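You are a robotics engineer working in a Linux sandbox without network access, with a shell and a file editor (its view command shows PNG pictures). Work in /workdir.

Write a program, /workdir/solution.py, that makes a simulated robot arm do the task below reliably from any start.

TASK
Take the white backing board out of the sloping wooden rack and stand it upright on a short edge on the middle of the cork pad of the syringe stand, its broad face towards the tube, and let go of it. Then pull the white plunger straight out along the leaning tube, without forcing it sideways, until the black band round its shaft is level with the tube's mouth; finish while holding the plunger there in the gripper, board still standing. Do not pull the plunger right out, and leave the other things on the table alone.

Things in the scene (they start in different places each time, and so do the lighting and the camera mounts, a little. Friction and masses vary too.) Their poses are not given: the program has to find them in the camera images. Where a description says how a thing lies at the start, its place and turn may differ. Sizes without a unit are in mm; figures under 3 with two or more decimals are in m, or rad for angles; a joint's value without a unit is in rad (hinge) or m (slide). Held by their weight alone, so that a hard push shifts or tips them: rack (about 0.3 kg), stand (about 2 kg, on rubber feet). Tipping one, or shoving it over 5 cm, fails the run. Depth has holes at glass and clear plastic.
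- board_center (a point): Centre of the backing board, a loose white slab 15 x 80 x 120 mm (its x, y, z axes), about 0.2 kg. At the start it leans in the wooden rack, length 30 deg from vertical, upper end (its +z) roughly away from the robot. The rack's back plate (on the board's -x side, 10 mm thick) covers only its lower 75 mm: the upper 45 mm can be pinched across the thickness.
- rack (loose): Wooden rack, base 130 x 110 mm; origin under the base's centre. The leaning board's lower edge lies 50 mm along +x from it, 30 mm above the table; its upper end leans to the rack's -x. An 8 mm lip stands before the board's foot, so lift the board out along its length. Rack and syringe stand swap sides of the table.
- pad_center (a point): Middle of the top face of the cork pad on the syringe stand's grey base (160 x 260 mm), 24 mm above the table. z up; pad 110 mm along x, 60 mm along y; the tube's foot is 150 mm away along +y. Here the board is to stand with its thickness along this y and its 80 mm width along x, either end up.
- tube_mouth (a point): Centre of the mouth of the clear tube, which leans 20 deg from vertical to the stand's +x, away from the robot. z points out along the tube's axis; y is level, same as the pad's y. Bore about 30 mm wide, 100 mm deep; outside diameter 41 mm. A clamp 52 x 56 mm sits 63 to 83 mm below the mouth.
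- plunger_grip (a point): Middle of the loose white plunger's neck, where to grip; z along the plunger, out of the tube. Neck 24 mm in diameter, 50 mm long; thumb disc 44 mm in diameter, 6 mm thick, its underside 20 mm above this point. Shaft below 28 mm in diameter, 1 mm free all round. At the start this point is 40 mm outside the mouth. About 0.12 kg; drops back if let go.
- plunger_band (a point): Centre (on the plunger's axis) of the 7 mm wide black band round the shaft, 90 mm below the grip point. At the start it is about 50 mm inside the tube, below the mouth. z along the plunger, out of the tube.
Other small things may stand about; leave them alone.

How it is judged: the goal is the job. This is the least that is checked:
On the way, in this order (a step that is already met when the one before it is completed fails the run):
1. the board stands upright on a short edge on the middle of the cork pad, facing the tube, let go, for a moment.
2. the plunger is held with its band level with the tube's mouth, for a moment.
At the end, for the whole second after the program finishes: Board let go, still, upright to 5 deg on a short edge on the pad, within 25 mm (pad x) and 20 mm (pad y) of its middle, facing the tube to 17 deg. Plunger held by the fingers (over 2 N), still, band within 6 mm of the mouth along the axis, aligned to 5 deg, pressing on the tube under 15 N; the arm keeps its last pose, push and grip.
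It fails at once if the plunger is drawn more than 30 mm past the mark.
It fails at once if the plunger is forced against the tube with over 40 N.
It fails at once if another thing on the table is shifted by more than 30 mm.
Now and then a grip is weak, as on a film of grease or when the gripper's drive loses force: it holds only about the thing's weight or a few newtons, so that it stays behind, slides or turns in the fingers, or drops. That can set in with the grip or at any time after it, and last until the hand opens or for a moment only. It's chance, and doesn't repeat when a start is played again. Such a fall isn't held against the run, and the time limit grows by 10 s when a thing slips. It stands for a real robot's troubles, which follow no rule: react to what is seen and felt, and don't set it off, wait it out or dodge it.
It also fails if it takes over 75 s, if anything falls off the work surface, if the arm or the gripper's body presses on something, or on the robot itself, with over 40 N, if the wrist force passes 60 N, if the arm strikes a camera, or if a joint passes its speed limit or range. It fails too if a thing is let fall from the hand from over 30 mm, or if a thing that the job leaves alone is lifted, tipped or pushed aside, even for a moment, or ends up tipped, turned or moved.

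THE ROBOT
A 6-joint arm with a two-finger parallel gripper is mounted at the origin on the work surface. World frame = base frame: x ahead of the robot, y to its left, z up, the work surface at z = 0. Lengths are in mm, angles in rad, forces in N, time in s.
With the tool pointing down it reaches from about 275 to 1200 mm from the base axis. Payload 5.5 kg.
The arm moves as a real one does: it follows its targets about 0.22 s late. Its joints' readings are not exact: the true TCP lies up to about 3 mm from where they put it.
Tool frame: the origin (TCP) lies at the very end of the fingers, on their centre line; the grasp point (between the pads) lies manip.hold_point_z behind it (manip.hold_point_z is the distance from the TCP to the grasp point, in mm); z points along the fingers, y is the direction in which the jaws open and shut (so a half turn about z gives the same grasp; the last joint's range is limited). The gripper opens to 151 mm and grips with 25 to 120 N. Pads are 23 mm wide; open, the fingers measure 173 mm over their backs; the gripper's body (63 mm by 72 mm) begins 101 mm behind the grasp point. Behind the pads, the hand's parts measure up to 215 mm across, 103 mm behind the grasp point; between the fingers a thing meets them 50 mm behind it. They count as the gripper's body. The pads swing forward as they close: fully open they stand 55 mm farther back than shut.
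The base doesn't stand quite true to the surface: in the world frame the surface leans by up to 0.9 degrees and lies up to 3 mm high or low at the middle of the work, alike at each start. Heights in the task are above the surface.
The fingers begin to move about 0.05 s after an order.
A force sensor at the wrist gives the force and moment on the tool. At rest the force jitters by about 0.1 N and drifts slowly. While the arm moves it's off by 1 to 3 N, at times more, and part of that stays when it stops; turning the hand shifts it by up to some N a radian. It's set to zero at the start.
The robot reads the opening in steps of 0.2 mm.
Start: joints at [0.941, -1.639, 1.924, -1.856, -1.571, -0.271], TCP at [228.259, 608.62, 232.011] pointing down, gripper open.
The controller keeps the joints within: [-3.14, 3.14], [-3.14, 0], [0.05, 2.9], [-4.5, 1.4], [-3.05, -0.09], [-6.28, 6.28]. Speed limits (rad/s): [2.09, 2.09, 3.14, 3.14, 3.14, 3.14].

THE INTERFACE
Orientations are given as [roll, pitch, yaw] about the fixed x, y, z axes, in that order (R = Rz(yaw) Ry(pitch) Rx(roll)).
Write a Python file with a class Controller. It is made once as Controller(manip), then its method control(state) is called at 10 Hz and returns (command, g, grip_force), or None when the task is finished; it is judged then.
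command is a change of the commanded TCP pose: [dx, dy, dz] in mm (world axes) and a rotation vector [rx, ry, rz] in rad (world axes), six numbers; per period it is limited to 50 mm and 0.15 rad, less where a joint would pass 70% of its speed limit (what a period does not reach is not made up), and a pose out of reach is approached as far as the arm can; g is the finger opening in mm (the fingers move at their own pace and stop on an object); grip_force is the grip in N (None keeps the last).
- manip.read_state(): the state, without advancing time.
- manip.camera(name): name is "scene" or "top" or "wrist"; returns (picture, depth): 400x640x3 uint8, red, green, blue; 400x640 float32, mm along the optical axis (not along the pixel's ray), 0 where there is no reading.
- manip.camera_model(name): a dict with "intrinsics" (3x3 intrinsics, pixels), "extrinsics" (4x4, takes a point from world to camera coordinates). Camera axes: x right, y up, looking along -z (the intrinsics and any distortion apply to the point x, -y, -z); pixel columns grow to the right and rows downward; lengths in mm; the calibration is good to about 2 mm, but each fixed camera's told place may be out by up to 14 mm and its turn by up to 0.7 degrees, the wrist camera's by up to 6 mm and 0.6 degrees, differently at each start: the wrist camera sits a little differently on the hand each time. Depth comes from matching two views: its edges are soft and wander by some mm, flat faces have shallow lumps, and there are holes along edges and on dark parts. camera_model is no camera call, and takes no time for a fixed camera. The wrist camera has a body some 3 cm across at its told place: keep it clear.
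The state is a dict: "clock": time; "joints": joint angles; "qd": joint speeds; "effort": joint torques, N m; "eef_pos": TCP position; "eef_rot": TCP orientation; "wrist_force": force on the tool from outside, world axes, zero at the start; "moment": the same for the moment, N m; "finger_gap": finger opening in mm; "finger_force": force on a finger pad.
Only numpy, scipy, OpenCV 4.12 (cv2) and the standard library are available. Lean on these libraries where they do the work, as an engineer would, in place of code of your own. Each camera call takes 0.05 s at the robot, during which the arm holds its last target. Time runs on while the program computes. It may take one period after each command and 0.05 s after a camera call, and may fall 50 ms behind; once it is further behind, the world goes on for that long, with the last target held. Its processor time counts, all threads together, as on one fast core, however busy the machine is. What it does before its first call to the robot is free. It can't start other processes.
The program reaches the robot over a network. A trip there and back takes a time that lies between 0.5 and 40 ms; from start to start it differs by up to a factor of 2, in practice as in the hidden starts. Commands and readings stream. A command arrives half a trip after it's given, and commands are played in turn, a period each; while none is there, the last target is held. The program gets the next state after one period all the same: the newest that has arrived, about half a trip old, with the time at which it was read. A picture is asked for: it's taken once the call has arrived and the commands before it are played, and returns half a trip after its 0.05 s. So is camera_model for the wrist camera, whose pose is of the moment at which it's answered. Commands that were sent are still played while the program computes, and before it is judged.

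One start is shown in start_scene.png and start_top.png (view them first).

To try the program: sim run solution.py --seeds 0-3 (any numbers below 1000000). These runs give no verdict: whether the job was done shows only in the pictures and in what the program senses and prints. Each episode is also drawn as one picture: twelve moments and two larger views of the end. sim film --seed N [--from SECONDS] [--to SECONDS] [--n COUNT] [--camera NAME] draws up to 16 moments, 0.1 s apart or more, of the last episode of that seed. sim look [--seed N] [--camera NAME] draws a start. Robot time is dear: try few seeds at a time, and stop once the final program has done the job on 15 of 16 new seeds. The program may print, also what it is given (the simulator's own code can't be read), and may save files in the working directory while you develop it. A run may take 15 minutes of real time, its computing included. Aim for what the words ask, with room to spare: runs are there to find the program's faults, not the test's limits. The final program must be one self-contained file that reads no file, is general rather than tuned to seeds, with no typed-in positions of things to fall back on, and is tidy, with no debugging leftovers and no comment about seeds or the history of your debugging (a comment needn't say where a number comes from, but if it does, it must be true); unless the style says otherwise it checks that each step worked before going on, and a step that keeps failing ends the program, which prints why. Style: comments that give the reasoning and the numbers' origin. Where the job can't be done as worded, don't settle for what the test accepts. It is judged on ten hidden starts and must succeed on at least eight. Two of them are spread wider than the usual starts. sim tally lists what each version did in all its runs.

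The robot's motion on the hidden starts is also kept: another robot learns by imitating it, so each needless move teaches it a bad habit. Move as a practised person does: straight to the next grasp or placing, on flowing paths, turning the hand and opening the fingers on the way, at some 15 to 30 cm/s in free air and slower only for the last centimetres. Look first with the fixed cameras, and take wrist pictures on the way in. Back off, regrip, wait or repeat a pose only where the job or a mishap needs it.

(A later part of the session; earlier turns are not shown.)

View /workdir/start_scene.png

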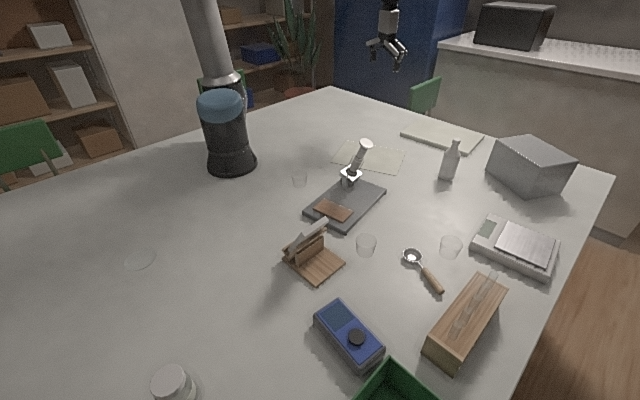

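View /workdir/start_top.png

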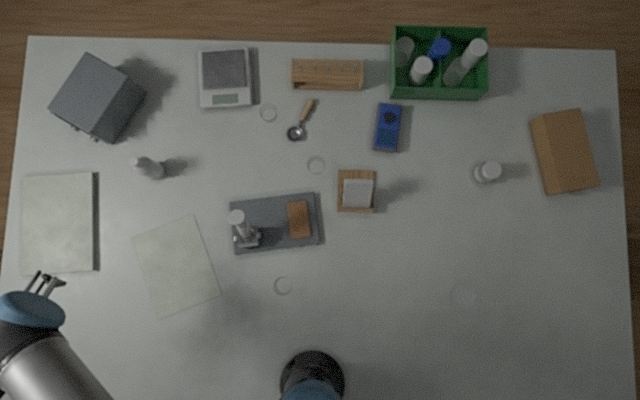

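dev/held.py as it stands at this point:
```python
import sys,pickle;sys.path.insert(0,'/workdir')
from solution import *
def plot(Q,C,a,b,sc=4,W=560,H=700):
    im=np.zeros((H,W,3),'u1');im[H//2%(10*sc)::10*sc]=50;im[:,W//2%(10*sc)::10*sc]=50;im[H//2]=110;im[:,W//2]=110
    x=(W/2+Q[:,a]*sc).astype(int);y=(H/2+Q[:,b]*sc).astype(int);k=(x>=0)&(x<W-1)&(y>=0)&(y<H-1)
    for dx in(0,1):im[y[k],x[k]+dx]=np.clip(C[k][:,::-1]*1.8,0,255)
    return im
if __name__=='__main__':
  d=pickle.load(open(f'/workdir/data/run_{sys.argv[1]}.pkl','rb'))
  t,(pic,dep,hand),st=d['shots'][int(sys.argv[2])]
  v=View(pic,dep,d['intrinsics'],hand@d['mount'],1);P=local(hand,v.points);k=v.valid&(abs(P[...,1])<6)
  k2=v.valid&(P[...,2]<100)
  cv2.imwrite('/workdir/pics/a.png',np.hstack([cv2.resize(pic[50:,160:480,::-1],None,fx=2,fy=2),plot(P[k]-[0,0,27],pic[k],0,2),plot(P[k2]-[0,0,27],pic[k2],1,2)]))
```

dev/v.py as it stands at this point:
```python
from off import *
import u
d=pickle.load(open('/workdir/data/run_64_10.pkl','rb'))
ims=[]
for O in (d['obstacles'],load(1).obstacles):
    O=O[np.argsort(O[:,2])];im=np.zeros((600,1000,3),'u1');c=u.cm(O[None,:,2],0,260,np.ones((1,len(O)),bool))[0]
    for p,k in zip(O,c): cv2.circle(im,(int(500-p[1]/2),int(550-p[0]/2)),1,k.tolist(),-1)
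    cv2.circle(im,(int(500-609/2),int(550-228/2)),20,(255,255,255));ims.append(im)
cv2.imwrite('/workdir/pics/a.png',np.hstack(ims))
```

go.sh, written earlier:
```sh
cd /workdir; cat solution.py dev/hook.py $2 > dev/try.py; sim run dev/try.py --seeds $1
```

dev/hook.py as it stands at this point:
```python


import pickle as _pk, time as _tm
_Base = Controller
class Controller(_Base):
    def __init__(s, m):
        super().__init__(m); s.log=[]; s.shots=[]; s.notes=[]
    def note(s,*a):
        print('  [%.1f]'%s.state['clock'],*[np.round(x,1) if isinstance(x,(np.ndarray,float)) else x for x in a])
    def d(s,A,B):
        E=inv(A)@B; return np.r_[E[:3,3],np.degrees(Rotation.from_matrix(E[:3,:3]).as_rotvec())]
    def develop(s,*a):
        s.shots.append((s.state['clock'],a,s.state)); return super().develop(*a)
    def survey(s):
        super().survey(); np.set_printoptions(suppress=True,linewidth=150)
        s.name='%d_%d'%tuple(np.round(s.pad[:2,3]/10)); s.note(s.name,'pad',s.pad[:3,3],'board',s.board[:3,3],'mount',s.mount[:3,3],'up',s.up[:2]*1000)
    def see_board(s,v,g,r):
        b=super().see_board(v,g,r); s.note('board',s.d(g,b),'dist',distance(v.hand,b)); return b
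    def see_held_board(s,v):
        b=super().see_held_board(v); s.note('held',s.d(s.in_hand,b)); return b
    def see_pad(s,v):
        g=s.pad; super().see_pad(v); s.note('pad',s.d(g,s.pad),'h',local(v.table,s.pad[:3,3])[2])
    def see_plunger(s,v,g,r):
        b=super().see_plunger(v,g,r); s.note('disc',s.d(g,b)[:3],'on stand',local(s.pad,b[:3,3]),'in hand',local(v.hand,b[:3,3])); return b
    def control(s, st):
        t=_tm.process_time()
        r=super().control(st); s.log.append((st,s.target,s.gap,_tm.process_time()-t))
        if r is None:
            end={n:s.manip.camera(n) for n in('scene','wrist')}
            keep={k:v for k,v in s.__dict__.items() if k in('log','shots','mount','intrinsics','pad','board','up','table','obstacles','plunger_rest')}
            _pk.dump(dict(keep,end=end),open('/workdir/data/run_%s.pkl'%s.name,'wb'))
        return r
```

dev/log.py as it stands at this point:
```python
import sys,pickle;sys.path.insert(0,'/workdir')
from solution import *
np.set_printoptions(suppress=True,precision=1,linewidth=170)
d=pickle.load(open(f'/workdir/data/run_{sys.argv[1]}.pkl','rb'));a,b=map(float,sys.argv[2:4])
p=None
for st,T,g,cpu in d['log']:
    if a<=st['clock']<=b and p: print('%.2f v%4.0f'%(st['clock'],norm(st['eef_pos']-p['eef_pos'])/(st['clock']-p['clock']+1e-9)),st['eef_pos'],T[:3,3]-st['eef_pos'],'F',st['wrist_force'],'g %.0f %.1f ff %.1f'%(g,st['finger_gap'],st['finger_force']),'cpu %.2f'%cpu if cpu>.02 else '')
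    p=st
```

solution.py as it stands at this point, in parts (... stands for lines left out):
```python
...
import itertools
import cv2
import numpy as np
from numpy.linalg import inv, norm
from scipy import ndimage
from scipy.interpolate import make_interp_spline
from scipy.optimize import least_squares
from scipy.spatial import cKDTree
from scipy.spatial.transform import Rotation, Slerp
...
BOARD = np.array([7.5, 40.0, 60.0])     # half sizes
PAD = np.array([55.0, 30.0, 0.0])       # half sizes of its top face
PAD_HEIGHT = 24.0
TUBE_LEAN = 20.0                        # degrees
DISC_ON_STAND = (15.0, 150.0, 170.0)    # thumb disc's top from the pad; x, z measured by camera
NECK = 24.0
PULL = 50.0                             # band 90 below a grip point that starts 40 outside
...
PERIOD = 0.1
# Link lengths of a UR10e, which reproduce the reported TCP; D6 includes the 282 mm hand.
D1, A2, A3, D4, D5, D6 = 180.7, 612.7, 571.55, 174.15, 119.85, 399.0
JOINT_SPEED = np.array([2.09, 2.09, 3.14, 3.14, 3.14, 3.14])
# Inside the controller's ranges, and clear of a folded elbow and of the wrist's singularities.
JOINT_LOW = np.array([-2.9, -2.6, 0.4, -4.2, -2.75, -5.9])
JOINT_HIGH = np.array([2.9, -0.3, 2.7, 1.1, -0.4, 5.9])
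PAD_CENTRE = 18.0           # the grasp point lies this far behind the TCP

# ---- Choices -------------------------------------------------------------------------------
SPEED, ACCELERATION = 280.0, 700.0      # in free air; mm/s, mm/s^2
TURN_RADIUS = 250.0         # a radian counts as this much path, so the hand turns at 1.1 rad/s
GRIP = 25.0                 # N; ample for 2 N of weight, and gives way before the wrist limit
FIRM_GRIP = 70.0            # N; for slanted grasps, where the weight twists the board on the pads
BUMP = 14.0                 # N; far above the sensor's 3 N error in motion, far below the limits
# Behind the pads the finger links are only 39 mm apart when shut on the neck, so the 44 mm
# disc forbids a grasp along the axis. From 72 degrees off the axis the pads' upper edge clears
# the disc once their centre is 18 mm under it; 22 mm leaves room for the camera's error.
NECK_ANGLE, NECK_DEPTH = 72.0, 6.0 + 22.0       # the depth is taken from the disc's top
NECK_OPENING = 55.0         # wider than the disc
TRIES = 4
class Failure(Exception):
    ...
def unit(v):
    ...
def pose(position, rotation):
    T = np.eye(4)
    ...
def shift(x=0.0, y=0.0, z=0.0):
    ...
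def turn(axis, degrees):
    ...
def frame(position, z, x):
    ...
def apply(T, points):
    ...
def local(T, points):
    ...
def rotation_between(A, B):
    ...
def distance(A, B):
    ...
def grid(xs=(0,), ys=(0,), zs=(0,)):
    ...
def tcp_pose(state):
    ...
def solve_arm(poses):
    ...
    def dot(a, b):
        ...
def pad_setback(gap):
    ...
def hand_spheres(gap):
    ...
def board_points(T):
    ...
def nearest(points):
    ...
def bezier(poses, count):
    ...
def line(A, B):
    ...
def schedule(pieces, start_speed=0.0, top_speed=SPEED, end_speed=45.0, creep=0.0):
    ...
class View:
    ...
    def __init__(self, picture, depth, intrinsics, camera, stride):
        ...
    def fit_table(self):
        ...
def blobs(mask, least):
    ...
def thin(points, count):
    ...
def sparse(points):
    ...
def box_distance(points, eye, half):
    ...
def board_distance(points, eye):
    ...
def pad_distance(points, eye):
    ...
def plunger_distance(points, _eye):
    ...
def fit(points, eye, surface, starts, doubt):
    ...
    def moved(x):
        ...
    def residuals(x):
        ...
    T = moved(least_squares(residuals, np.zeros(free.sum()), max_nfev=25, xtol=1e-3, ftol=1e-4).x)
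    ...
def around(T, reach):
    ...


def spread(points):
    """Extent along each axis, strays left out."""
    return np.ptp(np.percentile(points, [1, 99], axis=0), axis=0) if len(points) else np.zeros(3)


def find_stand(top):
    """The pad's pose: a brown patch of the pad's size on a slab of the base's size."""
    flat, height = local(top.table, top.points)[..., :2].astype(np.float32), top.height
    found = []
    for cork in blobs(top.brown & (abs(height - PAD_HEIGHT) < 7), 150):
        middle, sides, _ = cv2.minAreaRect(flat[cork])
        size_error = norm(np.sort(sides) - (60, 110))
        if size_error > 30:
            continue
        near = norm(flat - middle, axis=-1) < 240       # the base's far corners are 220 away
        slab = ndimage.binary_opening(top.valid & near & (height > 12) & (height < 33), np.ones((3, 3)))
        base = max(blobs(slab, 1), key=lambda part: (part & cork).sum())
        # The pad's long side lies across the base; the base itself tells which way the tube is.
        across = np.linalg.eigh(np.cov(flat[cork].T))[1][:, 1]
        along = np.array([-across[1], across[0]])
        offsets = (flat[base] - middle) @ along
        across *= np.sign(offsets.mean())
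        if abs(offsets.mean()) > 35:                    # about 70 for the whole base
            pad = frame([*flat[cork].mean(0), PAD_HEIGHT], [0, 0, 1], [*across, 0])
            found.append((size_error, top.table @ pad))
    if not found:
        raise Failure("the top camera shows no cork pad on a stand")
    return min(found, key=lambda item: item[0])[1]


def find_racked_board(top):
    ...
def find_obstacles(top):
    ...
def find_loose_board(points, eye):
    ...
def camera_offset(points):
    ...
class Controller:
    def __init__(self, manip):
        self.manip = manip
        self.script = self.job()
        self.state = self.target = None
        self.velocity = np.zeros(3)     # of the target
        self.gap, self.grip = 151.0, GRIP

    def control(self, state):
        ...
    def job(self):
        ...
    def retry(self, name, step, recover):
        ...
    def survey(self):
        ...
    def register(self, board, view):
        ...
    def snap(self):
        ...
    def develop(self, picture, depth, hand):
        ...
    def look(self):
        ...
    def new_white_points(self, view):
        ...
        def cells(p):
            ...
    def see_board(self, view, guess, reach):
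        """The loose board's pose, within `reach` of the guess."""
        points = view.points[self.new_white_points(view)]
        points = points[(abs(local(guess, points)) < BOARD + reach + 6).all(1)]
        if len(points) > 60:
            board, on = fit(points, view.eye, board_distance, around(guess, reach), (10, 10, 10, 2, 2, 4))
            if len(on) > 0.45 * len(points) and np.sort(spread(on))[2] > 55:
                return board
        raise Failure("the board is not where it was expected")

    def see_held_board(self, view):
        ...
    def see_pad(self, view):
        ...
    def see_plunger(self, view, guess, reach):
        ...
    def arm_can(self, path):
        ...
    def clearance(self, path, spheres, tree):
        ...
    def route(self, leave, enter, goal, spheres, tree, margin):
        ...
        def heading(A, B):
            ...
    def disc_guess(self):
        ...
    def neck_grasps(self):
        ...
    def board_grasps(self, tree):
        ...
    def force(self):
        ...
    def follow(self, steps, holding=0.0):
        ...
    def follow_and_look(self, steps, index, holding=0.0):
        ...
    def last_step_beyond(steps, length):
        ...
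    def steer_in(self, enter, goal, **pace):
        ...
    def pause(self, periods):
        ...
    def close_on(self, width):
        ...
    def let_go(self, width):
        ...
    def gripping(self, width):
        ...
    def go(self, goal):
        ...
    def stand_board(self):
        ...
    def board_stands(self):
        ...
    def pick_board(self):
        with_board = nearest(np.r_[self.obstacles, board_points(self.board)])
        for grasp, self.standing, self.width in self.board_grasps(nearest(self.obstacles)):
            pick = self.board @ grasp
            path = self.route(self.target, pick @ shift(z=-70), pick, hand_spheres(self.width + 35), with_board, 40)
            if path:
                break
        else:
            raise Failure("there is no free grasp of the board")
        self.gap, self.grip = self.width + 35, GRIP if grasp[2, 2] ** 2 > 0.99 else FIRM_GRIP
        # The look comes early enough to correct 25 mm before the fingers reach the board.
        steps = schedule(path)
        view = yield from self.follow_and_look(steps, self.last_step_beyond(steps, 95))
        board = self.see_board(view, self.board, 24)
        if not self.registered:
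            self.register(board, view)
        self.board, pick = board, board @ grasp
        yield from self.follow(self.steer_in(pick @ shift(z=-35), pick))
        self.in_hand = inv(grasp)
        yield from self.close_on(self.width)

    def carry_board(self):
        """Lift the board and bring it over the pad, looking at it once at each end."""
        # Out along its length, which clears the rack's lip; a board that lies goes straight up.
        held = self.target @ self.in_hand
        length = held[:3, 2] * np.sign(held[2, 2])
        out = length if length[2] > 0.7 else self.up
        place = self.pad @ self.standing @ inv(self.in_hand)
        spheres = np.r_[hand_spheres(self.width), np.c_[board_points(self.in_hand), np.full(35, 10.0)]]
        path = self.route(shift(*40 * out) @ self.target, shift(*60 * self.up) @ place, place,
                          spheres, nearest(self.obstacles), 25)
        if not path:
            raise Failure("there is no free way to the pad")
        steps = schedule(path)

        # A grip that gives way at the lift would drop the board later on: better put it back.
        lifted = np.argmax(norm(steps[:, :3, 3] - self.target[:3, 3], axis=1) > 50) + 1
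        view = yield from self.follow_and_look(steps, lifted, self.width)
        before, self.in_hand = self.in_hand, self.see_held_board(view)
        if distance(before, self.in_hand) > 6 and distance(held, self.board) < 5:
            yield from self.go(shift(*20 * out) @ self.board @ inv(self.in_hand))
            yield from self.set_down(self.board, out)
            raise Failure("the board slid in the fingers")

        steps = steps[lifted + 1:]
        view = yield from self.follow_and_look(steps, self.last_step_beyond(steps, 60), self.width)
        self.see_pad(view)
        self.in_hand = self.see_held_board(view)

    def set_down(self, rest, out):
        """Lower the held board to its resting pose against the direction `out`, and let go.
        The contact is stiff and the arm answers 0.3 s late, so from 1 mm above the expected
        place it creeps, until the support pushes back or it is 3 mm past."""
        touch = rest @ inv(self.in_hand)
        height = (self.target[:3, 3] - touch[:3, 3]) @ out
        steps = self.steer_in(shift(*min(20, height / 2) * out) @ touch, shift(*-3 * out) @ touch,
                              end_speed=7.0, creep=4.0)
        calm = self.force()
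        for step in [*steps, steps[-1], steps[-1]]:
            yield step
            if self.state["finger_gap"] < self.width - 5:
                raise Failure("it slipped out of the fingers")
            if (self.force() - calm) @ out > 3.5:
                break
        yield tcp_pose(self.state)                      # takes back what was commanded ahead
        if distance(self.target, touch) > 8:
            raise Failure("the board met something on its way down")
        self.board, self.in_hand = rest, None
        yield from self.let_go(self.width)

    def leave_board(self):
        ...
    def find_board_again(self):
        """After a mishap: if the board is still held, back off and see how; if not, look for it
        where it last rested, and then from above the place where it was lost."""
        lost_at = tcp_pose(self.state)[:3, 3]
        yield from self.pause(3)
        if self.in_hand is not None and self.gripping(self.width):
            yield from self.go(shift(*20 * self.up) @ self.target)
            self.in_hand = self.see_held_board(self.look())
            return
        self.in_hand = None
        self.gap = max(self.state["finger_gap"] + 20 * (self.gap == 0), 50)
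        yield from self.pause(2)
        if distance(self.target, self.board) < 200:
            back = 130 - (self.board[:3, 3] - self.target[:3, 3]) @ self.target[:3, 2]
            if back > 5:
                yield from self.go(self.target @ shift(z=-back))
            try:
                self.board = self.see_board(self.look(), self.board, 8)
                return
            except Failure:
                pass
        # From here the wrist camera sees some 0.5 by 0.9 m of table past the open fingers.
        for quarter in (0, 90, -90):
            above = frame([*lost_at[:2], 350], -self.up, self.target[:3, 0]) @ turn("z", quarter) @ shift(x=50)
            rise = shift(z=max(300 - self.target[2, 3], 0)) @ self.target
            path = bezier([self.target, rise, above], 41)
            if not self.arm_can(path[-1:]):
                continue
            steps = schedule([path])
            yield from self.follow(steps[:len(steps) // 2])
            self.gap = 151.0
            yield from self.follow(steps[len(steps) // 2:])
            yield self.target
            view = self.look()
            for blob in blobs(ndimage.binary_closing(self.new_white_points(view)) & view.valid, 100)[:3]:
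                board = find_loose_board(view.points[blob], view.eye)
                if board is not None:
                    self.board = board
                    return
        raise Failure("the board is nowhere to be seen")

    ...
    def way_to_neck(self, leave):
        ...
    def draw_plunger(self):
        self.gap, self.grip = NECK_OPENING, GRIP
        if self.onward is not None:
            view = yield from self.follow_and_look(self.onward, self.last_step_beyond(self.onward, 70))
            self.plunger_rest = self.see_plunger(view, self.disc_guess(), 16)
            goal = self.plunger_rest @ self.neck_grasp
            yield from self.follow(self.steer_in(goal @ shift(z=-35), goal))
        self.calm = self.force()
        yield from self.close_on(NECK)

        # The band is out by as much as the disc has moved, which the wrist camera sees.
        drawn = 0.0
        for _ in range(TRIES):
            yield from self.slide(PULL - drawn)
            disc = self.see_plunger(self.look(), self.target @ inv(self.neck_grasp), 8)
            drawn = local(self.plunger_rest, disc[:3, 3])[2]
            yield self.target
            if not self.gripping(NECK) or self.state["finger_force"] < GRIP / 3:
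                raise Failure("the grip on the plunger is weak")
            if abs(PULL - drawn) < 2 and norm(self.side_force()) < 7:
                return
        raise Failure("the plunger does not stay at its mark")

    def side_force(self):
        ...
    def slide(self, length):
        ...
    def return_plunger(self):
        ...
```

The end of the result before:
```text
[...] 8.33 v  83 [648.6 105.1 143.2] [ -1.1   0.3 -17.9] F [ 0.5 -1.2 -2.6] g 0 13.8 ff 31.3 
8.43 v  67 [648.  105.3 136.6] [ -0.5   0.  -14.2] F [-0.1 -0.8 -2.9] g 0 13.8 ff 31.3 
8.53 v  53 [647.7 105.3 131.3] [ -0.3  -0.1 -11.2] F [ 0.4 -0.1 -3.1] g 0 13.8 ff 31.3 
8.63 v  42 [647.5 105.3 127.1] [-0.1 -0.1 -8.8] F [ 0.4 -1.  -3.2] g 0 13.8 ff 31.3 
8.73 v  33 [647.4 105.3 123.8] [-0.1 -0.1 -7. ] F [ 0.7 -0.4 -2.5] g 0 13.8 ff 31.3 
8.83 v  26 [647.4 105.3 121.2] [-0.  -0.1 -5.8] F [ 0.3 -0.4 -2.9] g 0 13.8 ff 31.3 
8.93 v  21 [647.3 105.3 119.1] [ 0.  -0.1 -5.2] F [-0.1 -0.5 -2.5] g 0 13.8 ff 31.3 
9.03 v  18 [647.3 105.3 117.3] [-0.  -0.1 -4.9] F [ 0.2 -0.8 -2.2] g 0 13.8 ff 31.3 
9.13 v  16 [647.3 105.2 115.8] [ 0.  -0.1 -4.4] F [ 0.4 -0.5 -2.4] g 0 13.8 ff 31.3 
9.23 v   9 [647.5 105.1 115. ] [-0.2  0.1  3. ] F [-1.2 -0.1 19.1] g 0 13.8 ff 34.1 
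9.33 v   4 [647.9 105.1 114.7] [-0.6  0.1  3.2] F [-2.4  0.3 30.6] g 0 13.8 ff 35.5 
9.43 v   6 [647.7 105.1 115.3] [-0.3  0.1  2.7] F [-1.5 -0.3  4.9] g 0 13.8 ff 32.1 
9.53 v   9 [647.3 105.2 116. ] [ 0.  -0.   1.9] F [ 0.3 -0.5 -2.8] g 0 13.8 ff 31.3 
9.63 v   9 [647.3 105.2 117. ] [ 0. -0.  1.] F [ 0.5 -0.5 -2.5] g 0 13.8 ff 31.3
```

```bash
cd /workdir; python3 dev/log.py 50_-36 7 30; python3 - <<'E'
s=open('dev/hook.py').read()
s=s.replace("s.shots.append((s.state['clock'],a,s.state)); return","s.put('shots',(s.state['clock'],a,s.state,{k:getattr(s,k,None) for k in('board','pad','in_hand','obstacles','table','plunger_rest')})); return")
s=s.replace("    def d(s","    def put(s,k,v):\n        _pk.dump((k,v),s.f); s.f.flush()\n    def d(s")
s=s.replace("s.note(s.name,","s.f=open('/workdir/data/run_%s.pkl'%s.name,'wb'); s.put('meta',{k:getattr(s,k) for k in('mount','intrinsics','up','scene_camera')}); s.note(s.name,")
s=s.replace("s.log.append((st,s.target,s.gap,_tm.process_time()-t))","s.put('log',(st,s.target,s.gap,_tm.process_time()-t))")
a=s.index("            keep=");s=s[:a]+"            s.put('meta',dict(end=end))\n        return r\n"
open('dev/hook.py','w').write(s)
open('dev/rd.py','w').write('''import pickle,sys;sys.path.insert(0,'/workdir')
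def rd(n):
    d={'log':[],'shots':[]};f=open(f'/workdir/data/run_{n}.pkl','rb')
    while True:
        try:k,v=pickle.load(f)
        except EOFError:return d
        d.update(v) if k=='meta' else d[k].append(v)
def ctl(d,i):
    import solution
    c=solution.Controller(None);t,a,c.state,m=d['shots'][i];c.__dict__.update(m,mount=d['mount'],intrinsics=d['intrinsics'],up=d['up'],scene_camera=d['scene_camera']);c.target=a[2]
    return c,c.develop(*a),a
''')
s=open('dev/log.py').read().replace("d=pickle.load(open(f'/workdir/data/run_{sys.argv[1]}.pkl','rb'))","from rd import rd;d=rd(sys.argv[1])");open('dev/log.py','w').write(s)
E
cat > dev/stop.py <<'E'
Controller.carry_board=lambda s:(_ for _ in ()).throw(SystemExit)
E
cat > dev/stop.py <<'E'
def _j(s):
    s.survey(); yield from s.pick_board()
Controller.job=_j
E
sh dev/go.sh 0-0 dev/stop.py
```

View /workdir/pics/film_16_1.png

```text
7.04 v 244 [ 522.5 -355.7  232.4] [ -7.7 -19.6 -61.9] F [-0.6  0.  -2.2] g 0 14.0 ff 27.2 cpu 0.02
7.14 v 196 [ 519.6 -364.6  215.1] [ -4.5  -9.2 -59.9] F [-0.8  0.4 -1.1] g 0 14.0 ff 27.2 
7.24 v 203 [ 517.4 -370.2  195.7] [ -2.1  -2.5 -51.4] F [-1.  -1.2 -2.8] g 0 14.0 ff 27.2 
7.34 v 184 [ 516.2 -372.7  177.6] [ -0.9   0.1 -41. ] F [-1.4 -0.7 -2.3] g 0 14.0 ff 27.2 
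7.44 v 154 [ 515.6 -373.1  162.2] [ -0.4   0.5 -31.1] F [-0.7  0.3 -1.9] g 0 14.0 ff 27.2 
7.54 v 121 [ 515.3 -372.9  150.1] [ -0.2   0.2 -23. ] F [-1.1 -0.  -2.2] g 0 14.0 ff 27.2 
7.64 v  91 [ 515.2 -372.7  141. ] [ -0.1  -0.  -16.7] F [-1.  -0.1 -2.1] g 0 14.0 ff 27.2 
7.74 v  67 [ 515.1 -372.6  134.3] [ -0.   -0.1 -12. ] F [-0.7 -0.4 -1.4] g 0 14.0 ff 27.2 
7.84 v  49 [ 515.  -372.5  129.5] [ 0.  -0.2 -8.5] F [-0.8  0.5 -1.8] g 0 14.0 ff 27.2 
7.94 v  35 [ 514.9 -372.5  125.9] [ 0.1 -0.2 -6. ] F [-0.3 -0.1 -1.5] g 0 14.0 ff 27.2 
8.04 v  25 [ 514.9 -372.5  123.5] [ 0.1 -0.2 -4.3] F [-0.7  0.  -2. ] g 0 14.0 ff 27.2 
8.14 v  18 [ 514.9 -372.5  121.7] [ 0.1 -0.2 -3.2] F [-0.4  0.2 -1.6] g 0 14.0 ff 27.2 
8.24 v  13 [ 514.9 -372.6  120.4] [ 0.1 -0.2 -2.6] F [-0.6  0.2 -1.9] g 0 14.0 ff 27.2 
8.34 v  10 [ 514.9 -372.6  119.4] [ 0.1 -0.2 -2.3] F [-0.4 -0.2 -1.8] g 0 14.0 ff 27.2 
8.44 v   8 [ 514.9 -372.6  118.6] [ 0.1 -0.2 -2.2] F [-0.6  0.1 -1.9] g 0 14.0 ff 27.2 
8.54 v   5 [ 514.9 -372.8  118.1] [0. 0. 0.] F [-3.4  1.3  6.4] g 0 14.0 ff 28.4 
8.64 v   4 [ 515.1 -373.2  118. ] [-0.2  0.3  0.1] F [-5.6  2.9 14.8] g 45 14.0 ff 29.6 
8.74 v   1 [ 515.1 -373.1  117.9] [-0.2  0.3  0.2] F [-0.7  0.2 -0.4] g 45 17.7 ff 0.0 
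8.84 v   4 [ 514.9 -372.8  117.8] [0.  0.  3.7] F [-0.5  0.1  0.2] g 45 33.6 ff 0.0 
8.94 v   2 [ 514.9 -372.8  118. ] [ 0.1  0.1 13.3] F [-0.7  0.1 -0.1] g 45 44.9 ff 0.0 
9.04 v  11 [ 514.9 -372.7  119.1] [ 0.2  0.2 28.6] F [-0.4 -0.1 -0.8] g 45 44.9 ff 0.0 
9.14 v  41 [ 514.8 -372.6  123.2] [ 0.4  0.4 44.5] F [-0.6  0.3 -0.7] g 45 44.9 ff 0.0 
9.24 v  89 [ 514.9 -372.5  132.1] [-0.3  3.4 49.4] F [-0.1  0.2 -0.7] g 45 44.9 ff 0.0 
9.34 v 138 [ 515.1 -372.6  145.9] [-1.9  8.  42.8] F [-0.6 -0.5 -0.4] g 45 44.9 ff 0.0 
9.44 v 155 [ 515.2 -371.7  161.4] [-4.1 13.1 32.7] F [-0.2  0.3  1.1] g 45 44.9 ff 0.0 
9.54 v 132 [ 514.7 -369.2  174.3] [-6.2 17.9 24.3] F [0.3 0.4 0.9] g 45 44.9 ff 0.0 
9.71 v  91 [ 512.4 -362.6  187.8] [-6.9 19.4 14.5] F [0.2 0.4 0.9] g 55 44.9 ff 0.0 
9.81 v  68 [ 510.6 -357.9  192.3] [-8.  22.4 12.8] F [ 1.  -0.1  1.3] g 55 48.8 ff 0.0 
9.91 v  79 [ 507.9 -351.5  195.9] [-8.2 23.5 11.5] F [-0.   0.2  0.3] g 55 54.9 ff 0.0 
10.01 v  86 [ 504.8 -344.   198.9] [-7.7 23.8 10.5] F [-0.1  0.3  0.6] g 55 54.9 ff 0.0 
10.11 v  88 [ 501.7 -336.1  201.3] [-7.2 23.8  9.7] F [-0.3  0.1  0.8] g 55 54.9 ff 0.0 
10.21 v  87 [ 498.8 -328.1  203.5] [-6.6 24.2  8.8] F [-0.5 -0.5  1.2] g 55 54.9 ff 0.0 
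10.31 v  87 [ 496.1 -320.   205.3] [-5.9 25.4  7.7] F [ 0.4 -0.9  0.4] g 55 54.9 ff 0.0 
10.41 v  87 [ 493.7 -311.9  206.9] [-4.3 26.4  5.9] F [-0.6 -0.6 -0.1] g 55 54.9 ff 0.0 
10.51 v  88 [ 491.6 -303.4  208.3] [-1.6 26.5  3.2] F [-0.2 -1.4 -0.5] g 55 54.9 ff 0.0 
10.61 v  87 [ 490.1 -294.9  209.3] [ 3.1 28.  -1.6] F [-0.2 -0.8 -0.9] g 55 54.9 ff 0.0 
10.78 v  72 [ 489.6 -282.3  210.1] [ 9.3 26.5 -9.1] F [-0.7  0.4 -1. ] g 55 54.9 ff 0.0 
10.88 v  62 [ 490.8 -276.2  209.5] [ 19.3  32.2 -21.6] F [-1.2 -1.1 -0.6] g 55 54.9 ff 0.0 
10.98 v  92 [ 493.9 -268.1  206.4] [ 26.8  34.7 -29.4] F [-0.9 -1.   0.5] g 55 54.9 ff 0.0 
11.08 v 133 [ 500.1 -258.5  199.6] [ 28.   33.4 -29.7] F [-1.9 -0.8  0.9] g 55 54.9 ff 0.0 
11.18 v 164 [ 508.5 -248.   190.2] [ 24.8  28.9 -25.3] F [-0.7  0.  -0.3] g 55 54.9 ff 0.0 
11.28 v 161 [ 517.2 -238.   181. ] [ 19.9  23.  -19.6] F [-0.   0.7 -0.6] g 55 54.9 ff 0.0 
11.38 v 136 [ 524.6 -229.4  173.5] [ 14.3  16.5 -13.8] F [-0.1  0.1 -0.4] g 55 54.9 ff 0.0 
11.48 v 105 [ 530.4 -222.8  167.8] [ 8.4  9.8 -8.1] F [-0.   0.2 -1. ] g 55 54.9 ff 0.0 
11.58 v  75 [ 534.5 -217.9  163.8] [ 4.4  5.  -4.1] F [-0.3  0.4 -0.7] g 0 54.9 ff 0.0 
11.68 v  43 [ 536.8 -215.2  161.5] [ 2.   2.2 -1.9] F [-0.3 -0.2 -0.9] g 0 51.3 ff 0.0 
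11.78 v  20 [ 538.  -213.9  160.5] [ 0.9  0.9 -0.8] F [-0.   0.  -0.8] g 0 35.3 ff 0.0 
11.88 v   8 [ 538.5 -213.5  160.1] [ 0.3  0.5 -0.4] F [-1.2 -2.9  2.2] g 0 22.5 ff 25.8 
11.98 v   3 [ 538.8 -213.5  160. ] [1.1 0.4 2.5] F [-2.2 -3.3  3.2] g 0 22.5 ff 26.0 
12.08 v   1 [ 538.9 -213.4  160. ] [2.9 0.3 7.6] F [-2.8 -3.4  2.8] g 0 22.5 ff 26.1 
12.18 v   6 [ 539.1 -213.3  160.6] [ 4.7  0.  12.2] F [-3.4 -3.8 -2.7] g 0 22.5 ff 25.8 
12.28 v  26 [ 540.  -213.3  163. ] [ 5.7 -0.1 15. ] F [-2.9 -3.3 -2.6] g 0 22.5 ff 25.8 
12.38 v  42 [ 541.5 -213.3  166.9] [ 6.2 -0.1 16.3] F [-2.1 -2.5 -2.4] g 0 22.5 ff 25.7 
12.48 v  49 [ 543.2 -213.4  171.5] [ 6.4 -0.1 16.9] F [-2.1 -1.5 -1.7] g 0 22.5 ff 25.6 
12.58 v  53 [ 545.1 -213.4  176.4] [ 6.5 -0.1 17.2] F [-1.3 -1.  -1.8] g 0 22.5 ff 25.6 
12.68 v  54 [ 547.  -213.5  181.5] [ 6.5 -0.2 17.1] F [-1.6 -1.1 -1.3] g 0 22.5 ff 25.6 
12.78 v  55 [ 548.9 -213.5  186.6] [ 6.1 -0.2 16. ] F [-1.6 -1.  -1.5] g 0 22.5 ff 25.5 
12.88 v  55 [ 550.9 -213.6  191.8] [ 5.1 -0.2 13.3] F [-1.1 -0.7 -1.5] g 0 22.5 ff 25.5 
12.98 v  51 [ 552.7 -213.7  196.5] [ 3.8 -0.1  9.9] F [-1.  -1.  -1.2] g 0 22.5 ff 25.5 
13.08 v  42 [ 554.2 -213.7  200.4] [ 2.3 -0.1  6. ] F [-1.4  0.1 -1.5] g 0 22.5 ff 25.5 
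13.18 v  30 [ 555.2 -213.7  203.3] [ 1.3 -0.   3.2] F [-1.2 -0.1 -1.2] g 0 22.5 ff 25.5 
13.28 v  18 [ 555.9 -213.8  204.9] [ 0.6 -0.   1.5] F [-1.   0.  -1.4] g 0 22.5 ff 25.5 
13.38 v   8 [ 556.2 -213.7  205.7] [ 0.3 -0.   0.7] F [-1.2 -0.1 -1.6] g 0 22.5 ff 25.5 
13.55 v   3 [ 556.4 -213.7  206.2] [ 0.5 -0.1  1.2] F [-1.  -0.3 -1.6] g 0 22.5 ff 25.5 
13.65 v   1 [ 556.4 -213.7  206.3] [ 0.8 -0.1  2.1] F [-0.9 -0.4 -1.7] g 0 22.5 ff 25.5 
13.75 v   4 [ 556.5 -213.7  206.6] [ 0.7 -0.1  1.7] F [-1.  -0.4 -1.7] g 0 22.5 ff 25.5 
13.85 v   7 [ 556.7 -213.7  207.3] [ 0.5 -0.1  1.1] F [-1.1 -0.1 -1.9] g 0 22.5 ff 25.5 
13.95 v   6 [ 556.9 -213.8  207.8] [ 0.3 -0.1  0.6] F [-1.3 -0.2 -1.8] g 0 22.5 ff 25.5 
14.05 v   3 [ 557.1 -213.8  208.1] [ 0.2 -0.   0.3] F [-1.1 -0.3 -1.6] g 0 22.5 ff 25.5 
14.22 v   1 [ 557.1 -213.8  208.2] [ 0.1 -0.   0.1] F [-1.1 -0.3 -1.8] g 0 22.5 ff 25.5 
seed 0: ran (6.66 s, 0.09 s of it while the program computed)
  peaks (forces smoothed over 0.04 s; joint_speed as a share of its limit): {'wrist_N': 4.65, 'joint_speed': 0.37}
  printed:
      [0.0] 64_10 pad [641.8  99.2  27.5] board [ 448.4 -258.3   89. ] mount [  95.8  -14.3 -222.8] up [17.  11.2]
      [3.8] board [ 0.1  5.3 -6.8 -0.2 -0.1 -1. ] dist 161.8
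seed 0 drawn, picture: /workdir/pics/film_17_0.png
1 run
```

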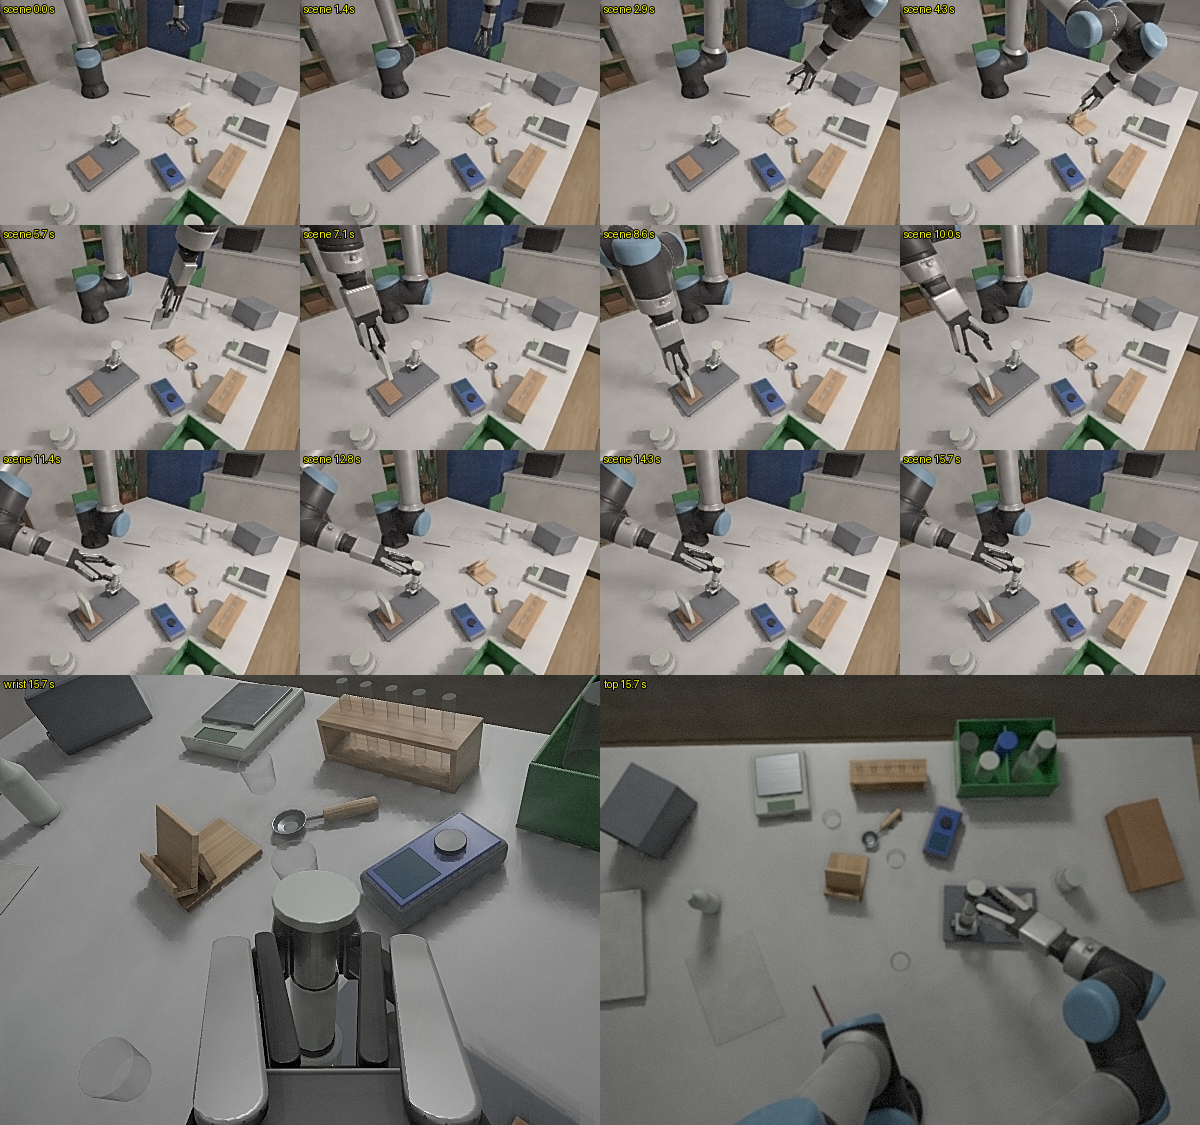

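```bash
cd /workdir; cat > dev/v.py <<'E'
from rd import *
from held import plot
from solution import *
import solution
np.set_printoptions(suppress=True,precision=2,linewidth=170)
d=rd('64_10');c,v,a=ctl(d,0)
m=c.new_white_points(v);P=v.points[m];k=(abs(local(c.board,P))<BOARD+30).all(1);P=P[k];C=a[0][::2,::2][m][k]
ls=solution.least_squares
def L(*a,**k):
    r=ls(*a,**k);print(r.nfev,r.cost,r.x,r.message);return r
solution.least_squares=L
b=c.see_board(v,c.board,24);print(len(P),local(c.board,b[:3,3]),local(b,v.eye))
Q=local(b,P)*[1,1,-1]
cv2.imwrite('/workdir/pics/a.png',np.hstack([cv2.resize(a[0][:350,160:480,::-1],None,fx=2,fy=2),plot(Q,C,0,2),plot(Q,C,1,2)]))
d=rd('50_-36') if 0 else None
E
python3 dev/v.py
```

View /workdir/pics/a.png

```text
5 129.22010019690478 [ 0.01 -0.27  0.12 -0.08 -0.07 -0.24] `ftol` termination condition is satisfied.
508 [ 0.05  5.3  -6.78] [ 144.75 -166.45  316.67]
```

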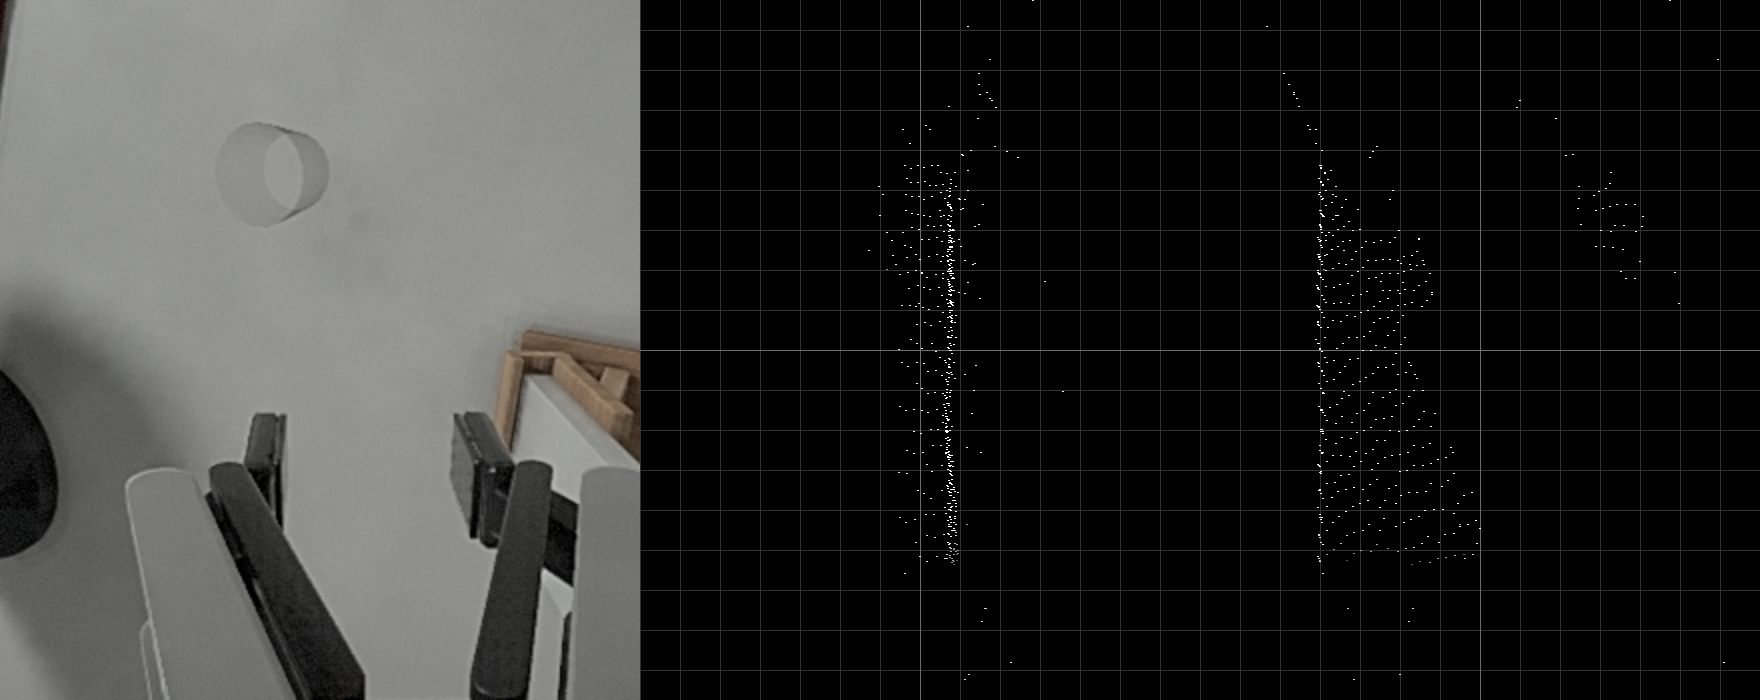

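```bash
cd /workdir; python3 - <<'E'
s=open('solution.py').read()
def rep(a,b):
    global s
    assert s.count(a)==1,(s.count(a),a);s=s.replace(a,b)
rep('''            if len(on) > 0.45 * len(points) and np.sort(spread(on))[2] > 55:
                return board
''','''            if len(on) > 0.45 * len(points) and pins_board(on):
                return board
''')
rep('''def find_stand(''','''def pins_board(points):
    """Whether points on the board fix it along each of its axes: by spanning it from end to end,
    or by lying on an end face, away from that face's rim."""
    inner = abs(points) < BOARD - 3
    on_end = ((inner.sum(1) == 2)[:, None] & ~inner).sum(0)
    return bool(((spread(points) > 2 * BOARD - 8) | (on_end > 20)).all())


def find_stand(''')
rep('''            path = self.route(self.target, pick @ shift(z=-70), pick, hand_spheres(self.width + 35), with_board, 40)
''','''            spheres = np.r_[hand_spheres(WIDE_OPEN), hand_spheres(self.width + 35)]
            path = self.route(self.target, pick @ shift(z=-80), pick, spheres, with_board, 40)
''')
rep('''        self.gap, self.grip = self.width + 35, GRIP if grasp[2, 2] ** 2 > 0.99 else FIRM_GRIP
        # The look comes early enough to correct 25 mm before the fingers reach the board.
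        steps = schedule(path)
        view = yield from self.follow_and_look(steps, self.last_step_beyond(steps, 95))
        board = self.see_board(view, self.board, 24)
''','''        # The look comes early enough to correct 25 mm before the fingers reach the board. Until
        # then they stay wide open, out of the picture.
        self.gap, self.grip = WIDE_OPEN, GRIP if grasp[2, 2] ** 2 > 0.99 else FIRM_GRIP
        steps = schedule(path)
        view = yield from self.follow_and_look(steps, self.last_step_beyond(steps, 90))
        try:
            board = self.see_board(view, self.board, 24)
        except Failure:                                 # partly hidden: look again, squarely
            yield from self.go(pick @ shift(z=-70))
            board = self.see_board(self.look(), self.board, 24)
        self.gap = self.width + 35
''')
rep("self.gap, self.grip = 151.0, GRIP","self.gap, self.grip = WIDE_OPEN, GRIP")
rep("self.gap = 151.0","self.gap = WIDE_OPEN")
rep("PAD_CENTRE = 18.0 ","WIDE_OPEN = 151.0\nPAD_CENTRE = 18.0 ")
rep("TURN_RADIUS = 250.0         # a radian counts as this much path, so the hand turns at 1.1 rad/s","TURN_RADIUS = 215.0         # a radian counts as this much path, so the hand turns at 1.3 rad/s")
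rep('''        if distance(before, self.in_hand) > 6 and distance(held, self.board) < 5:
''','''        sag = (view.hand @ (before - self.in_hand))[:3, 3] @ out
        if sag > 6 and distance(held, self.board) < 5:
''')
rep("yield tcp_pose(self.state)                      # takes back what was commanded ahead","yield shift(*0.3 * out) @ tcp_pose(self.state)  # takes back what was commanded ahead")
rep('''self.last_step_beyond(self.onward, 70))''','''self.last_step_beyond(self.onward, 60))''')
rep('''            yield from self.follow(self.steer_in(goal @ shift(z=-35), goal))
        self.calm = self.force()
        yield from self.close_on(NECK)

        # The band is out by as much as the disc has moved, which the wrist camera sees.
        drawn = 0.0
''','''            yield from self.follow(self.steer_in(goal @ shift(z=-20), goal))
        self.calm = self.force()
        yield from self.close_on(NECK)

        # The band comes out by as much as the disc does. Comparing two still pictures of the
        # disc in the hand cancels the camera's errors, and shows any slip.
        start, drawn = self.see_plunger(self.look(), self.target @ inv(self.neck_grasp), 8), 0.0
''')
rep("drawn = local(self.plunger_rest, disc[:3, 3])[2]","drawn = local(start, disc[:3, 3])[2]")
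open('solution.py','w').write(s)
E
sh dev/go.sh 0-5
```

```text
seed 0: ran (15.58 s, 0.1 s of it while the program computed)
  peaks (forces smoothed over 0.04 s; joint_speed as a share of its limit): {'wrist_N': 15.12, 'joint_speed': 0.49}
  printed:
      [0.0] 64_10 pad [641.8  99.2  27.5] board [ 448.4 -258.3   89. ] mount [  95.8  -14.3 -222.8] up [17.  11.2]
      [4.0] board [ 0.3  4.8 -2.9 -0.3 -0.4 -0.8] dist 140.7
      [6.0] held [ 0.  -0.9  0.5 -0.1 -0.   0. ]
      [7.9] pad [-2.7  5.7  1.1  0.  -0.   0.3] h 24.4
      [7.9] held [ 0.  -0.1  0.  -0.   0.   0. ]
      [10.3] board [-0.5  0.1  0.1 -0.2 -1.2 -0.1] dist 73.5
      [11.4] disc [ 0.7  0.9 -6.3] on stand [ 13.5 150.9 163.8] in hand [ 21.3 -15.1  51.5]
      [12.5] disc [ 1.6 -0.6  0.3] on stand [ 15.  150.3 163.6] in hand [ 27.1  -0.5 -25.7]
      [14.0] disc [ 1.7 -0.6 -0.9] on stand [ 31.3 150.3 209.6] in hand [ 27.   -0.3 -25.8]
    Done: the board stands on the pad and the plunger is held at its band.
seed 1: ran (15.62 s, 0.1 s of it while the program computed)
  peaks (forces smoothed over 0.04 s; joint_speed as a share of its limit): {'wrist_N': 13.33, 'joint_speed': 0.52}
  printed:
      [0.0] 50_-36 pad [ 504.  -355.9   18.6] board [608.5 131.9  74.6] mount [  94.5   -8.5 -222.6] up [14.3  8.4]
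      [3.0] board [-7.6 19.6 12.2  1.  -0.3 -0.4] dist 143.0
      [4.9] held [-0.  -0.5 -0.5 -0.3 -0.   0. ]
      [7.1] pad [-0.3  4.6  1.5 -0.   0.   0.1] h 24.4
      [7.1] held [ 0.   0.2 -0.  -0.   0.  -0. ]
      [9.7] board [-1.7  0.1 -0.3  0.1 -1.2  0.8] dist 75.1
      [10.8] disc [-0.3 -2.6 -3.3] on stand [ 13.6 147.4 167. ] in hand [ 36.6 -21.5  67.8]
      [11.9] disc [ 0.9  0.6 -0.9] on stand [ 14.1 147.9 165.9] in hand [ 25.9  -0.  -25.8]
      [13.3] disc [ 0.6  0.8 -3.8] on stand [ 29.9 148.1 210.2] in hand [ 23.9  -0.1 -25.7]
      [14.0] disc [ 0.4  0.8 -3.5] on stand [ 30.9 148.1 213.3] in hand [ 23.9  -0.2 -25.8]
    Done: the board stands on the pad and the plunger is held at its band.
seed 2: ran (15.74 s, 0.1 s of it while the program computed)
  peaks (forces smoothed over 0.04 s; joint_speed as a share of its limit): {'wrist_N': 9.15, 'joint_speed': 0.51}
  printed:
      [0.0] 57_23 pad [574.4 229.9  32.2] board [ 599.1 -259.7   93.1] mount [  97.   -13.6 -224.5] up [ 6.  12.2]
      [4.1] board [  4.    3.1 -12.4   1.6  -0.4   2.7] dist 164.0
      [6.1] held [ 0.  -0.1 -0.3  0.2 -0.   0. ]
      [8.1] pad [-1.7  1.8  1.9  0.   0.  -0.2] h 24.2
      [8.1] held [-0.   0.2  0.   0.   0.   0. ]
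      [10.6] board [ 0.   0.2  0.2  0.7 -0.5 -0.3] dist 73.6
      [11.6] disc [-0.   1.1 -6.2] on stand [ 12.9 151.1 164.2] in hand [ 24.2 -20.9  57.7]
      [12.7] disc [2.2 0.2 0.2] on stand [ 15.  151.3 163.6] in hand [ 27.2  -0.  -25.1]
      [14.1] disc [ 2.4 -0.1 -1.1] on stand [ 31.5 151.  209.5] in hand [ 27.    0.2 -25.2]
    Done: the board stands on the pad and the plunger is held at its band.
seed 3: ran (15.54 s, 0.09 s of it while the program computed)
  peaks (forces smoothed over 0.04 s; joint_speed as a share of its limit): {'wrist_N': 12.9, 'joint_speed': 0.51}
  printed:
      [0.0] 63_10 pad [625.7 105.   27.5] board [ 475.5 -237.1   91.5] mount [  91.9  -12.7 -221.4] up [14.7 17.1]
      [3.9] board [-1.  -9.1 -5.   0.5 -0.7  1.8] dist 148.6
      [6.0] held [-0.  -0.  -0.4 -0.   0.  -0. ]
      [7.7] pad [-1.5  2.7  2.6  0.   0.  -0.4] h 24.0
      [7.7] held [-0.  -0.2  0.  -0.1  0.  -0. ]
      [10.2] board [ 0.2  0.4 -0.5  0.  -0.5  0.3] dist 74.9
      [11.2] disc [ 1.4  0.2 -5.4] on stand [ 14.5 150.2 164.5] in hand [ 24.1 -19.1  54.1]
      [12.4] disc [ 1.8 -0.8  0.1] on stand [ 16.2 149.4 164. ] in hand [ 27.1   0.3 -25.4]
      [13.9] disc [ 1.8 -1.  -1.1] on stand [ 32.6 149.2 210. ] in hand [ 27.    0.5 -25.5]
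    Done: the board stands on the pad and the plunger is held at its band.
seed 4: ran (15.07 s, 0.09 s of it while the program computed)
  peaks (forces smoothed over 0.04 s; joint_speed as a share of its limit): {'wrist_N': 10.8, 'joint_speed': 0.47}
  printed:
      [0.0] 64_13 pad [642.6 127.4   7.4] board [ 593.2 -117.7   67.1] mount [  91.3  -12.6 -228.2] up [14.7 13.1]
      [3.5] board [ 0.6  5.3 18.5  0.3 -1.1  0.8] dist 156.9
      [5.4] held [-0.  -0.4 -0.5  0.1  0.   0. ]
      [7.1] pad [-5.4  1.3  2.1  0.   0.   0.2] h 24.2
      [7.1] held [ 0.  -0.  -0.   0.2  0.   0. ]
      [9.8] board [ 0.2 -0.1  0.3 -0.  -0.8 -0.3] dist 74.0
      [10.9] disc [-1.4  1.8 -8. ] on stand [ 10.9 151.8 162.9] in hand [ 18.5 -14.5  50.1]
      [12.0] disc [ 1.6 -0.6 -0. ] on stand [ 12.4 151.2 162.4] in hand [ 26.9  -0.4 -25.6]
      [13.4] disc [ 1.8 -0.5 -1.2] on stand [ 29.  151.4 208.3] in hand [ 26.8  -0.5 -25.7]
    Done: the board stands on the pad and the plunger is held at its band.
seed 5: stopped at 0.17 s: the program stopped with an error, or used up its computing time (0.17 s)
  peaks (forces smoothed over 0.04 s; joint_speed as a share of its limit): {'wrist_N': 0.02, 'joint_speed': 0.0}
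  printed:
    Traceback (most recent call last):
      File "/workdir/dev/try.py", line 1010, in control
        r=super().control(st); s.put('log',(st,s.target,s.gap,_tm.process_time()-t))
                               ~~~~~^^^^^^^^^^^^^^^^^^^^^^^^^^^^^^^^^^^^^^^^^^^^^^^^
      File "/workdir/dev/try.py", line 992, in put
        _pk.dump((k,v),s.f); s.f.flush()
                       ^^^
    AttributeError: 'Controller' object has no attribute 'f'
    Stopped: the top camera shows no cork pad on a stand
seed 0 drawn, picture: /workdir/pics/film_23_0.png
seed 1 drawn, picture: /workdir/pics/film_23_1.png
seed 2 drawn, picture: /workdir/pics/film_23_2.png
seed 3 drawn, picture: /workdir/pics/film_23_3.png
seed 4 drawn, picture: /workdir/pics/film_23_4.png
6 run
```

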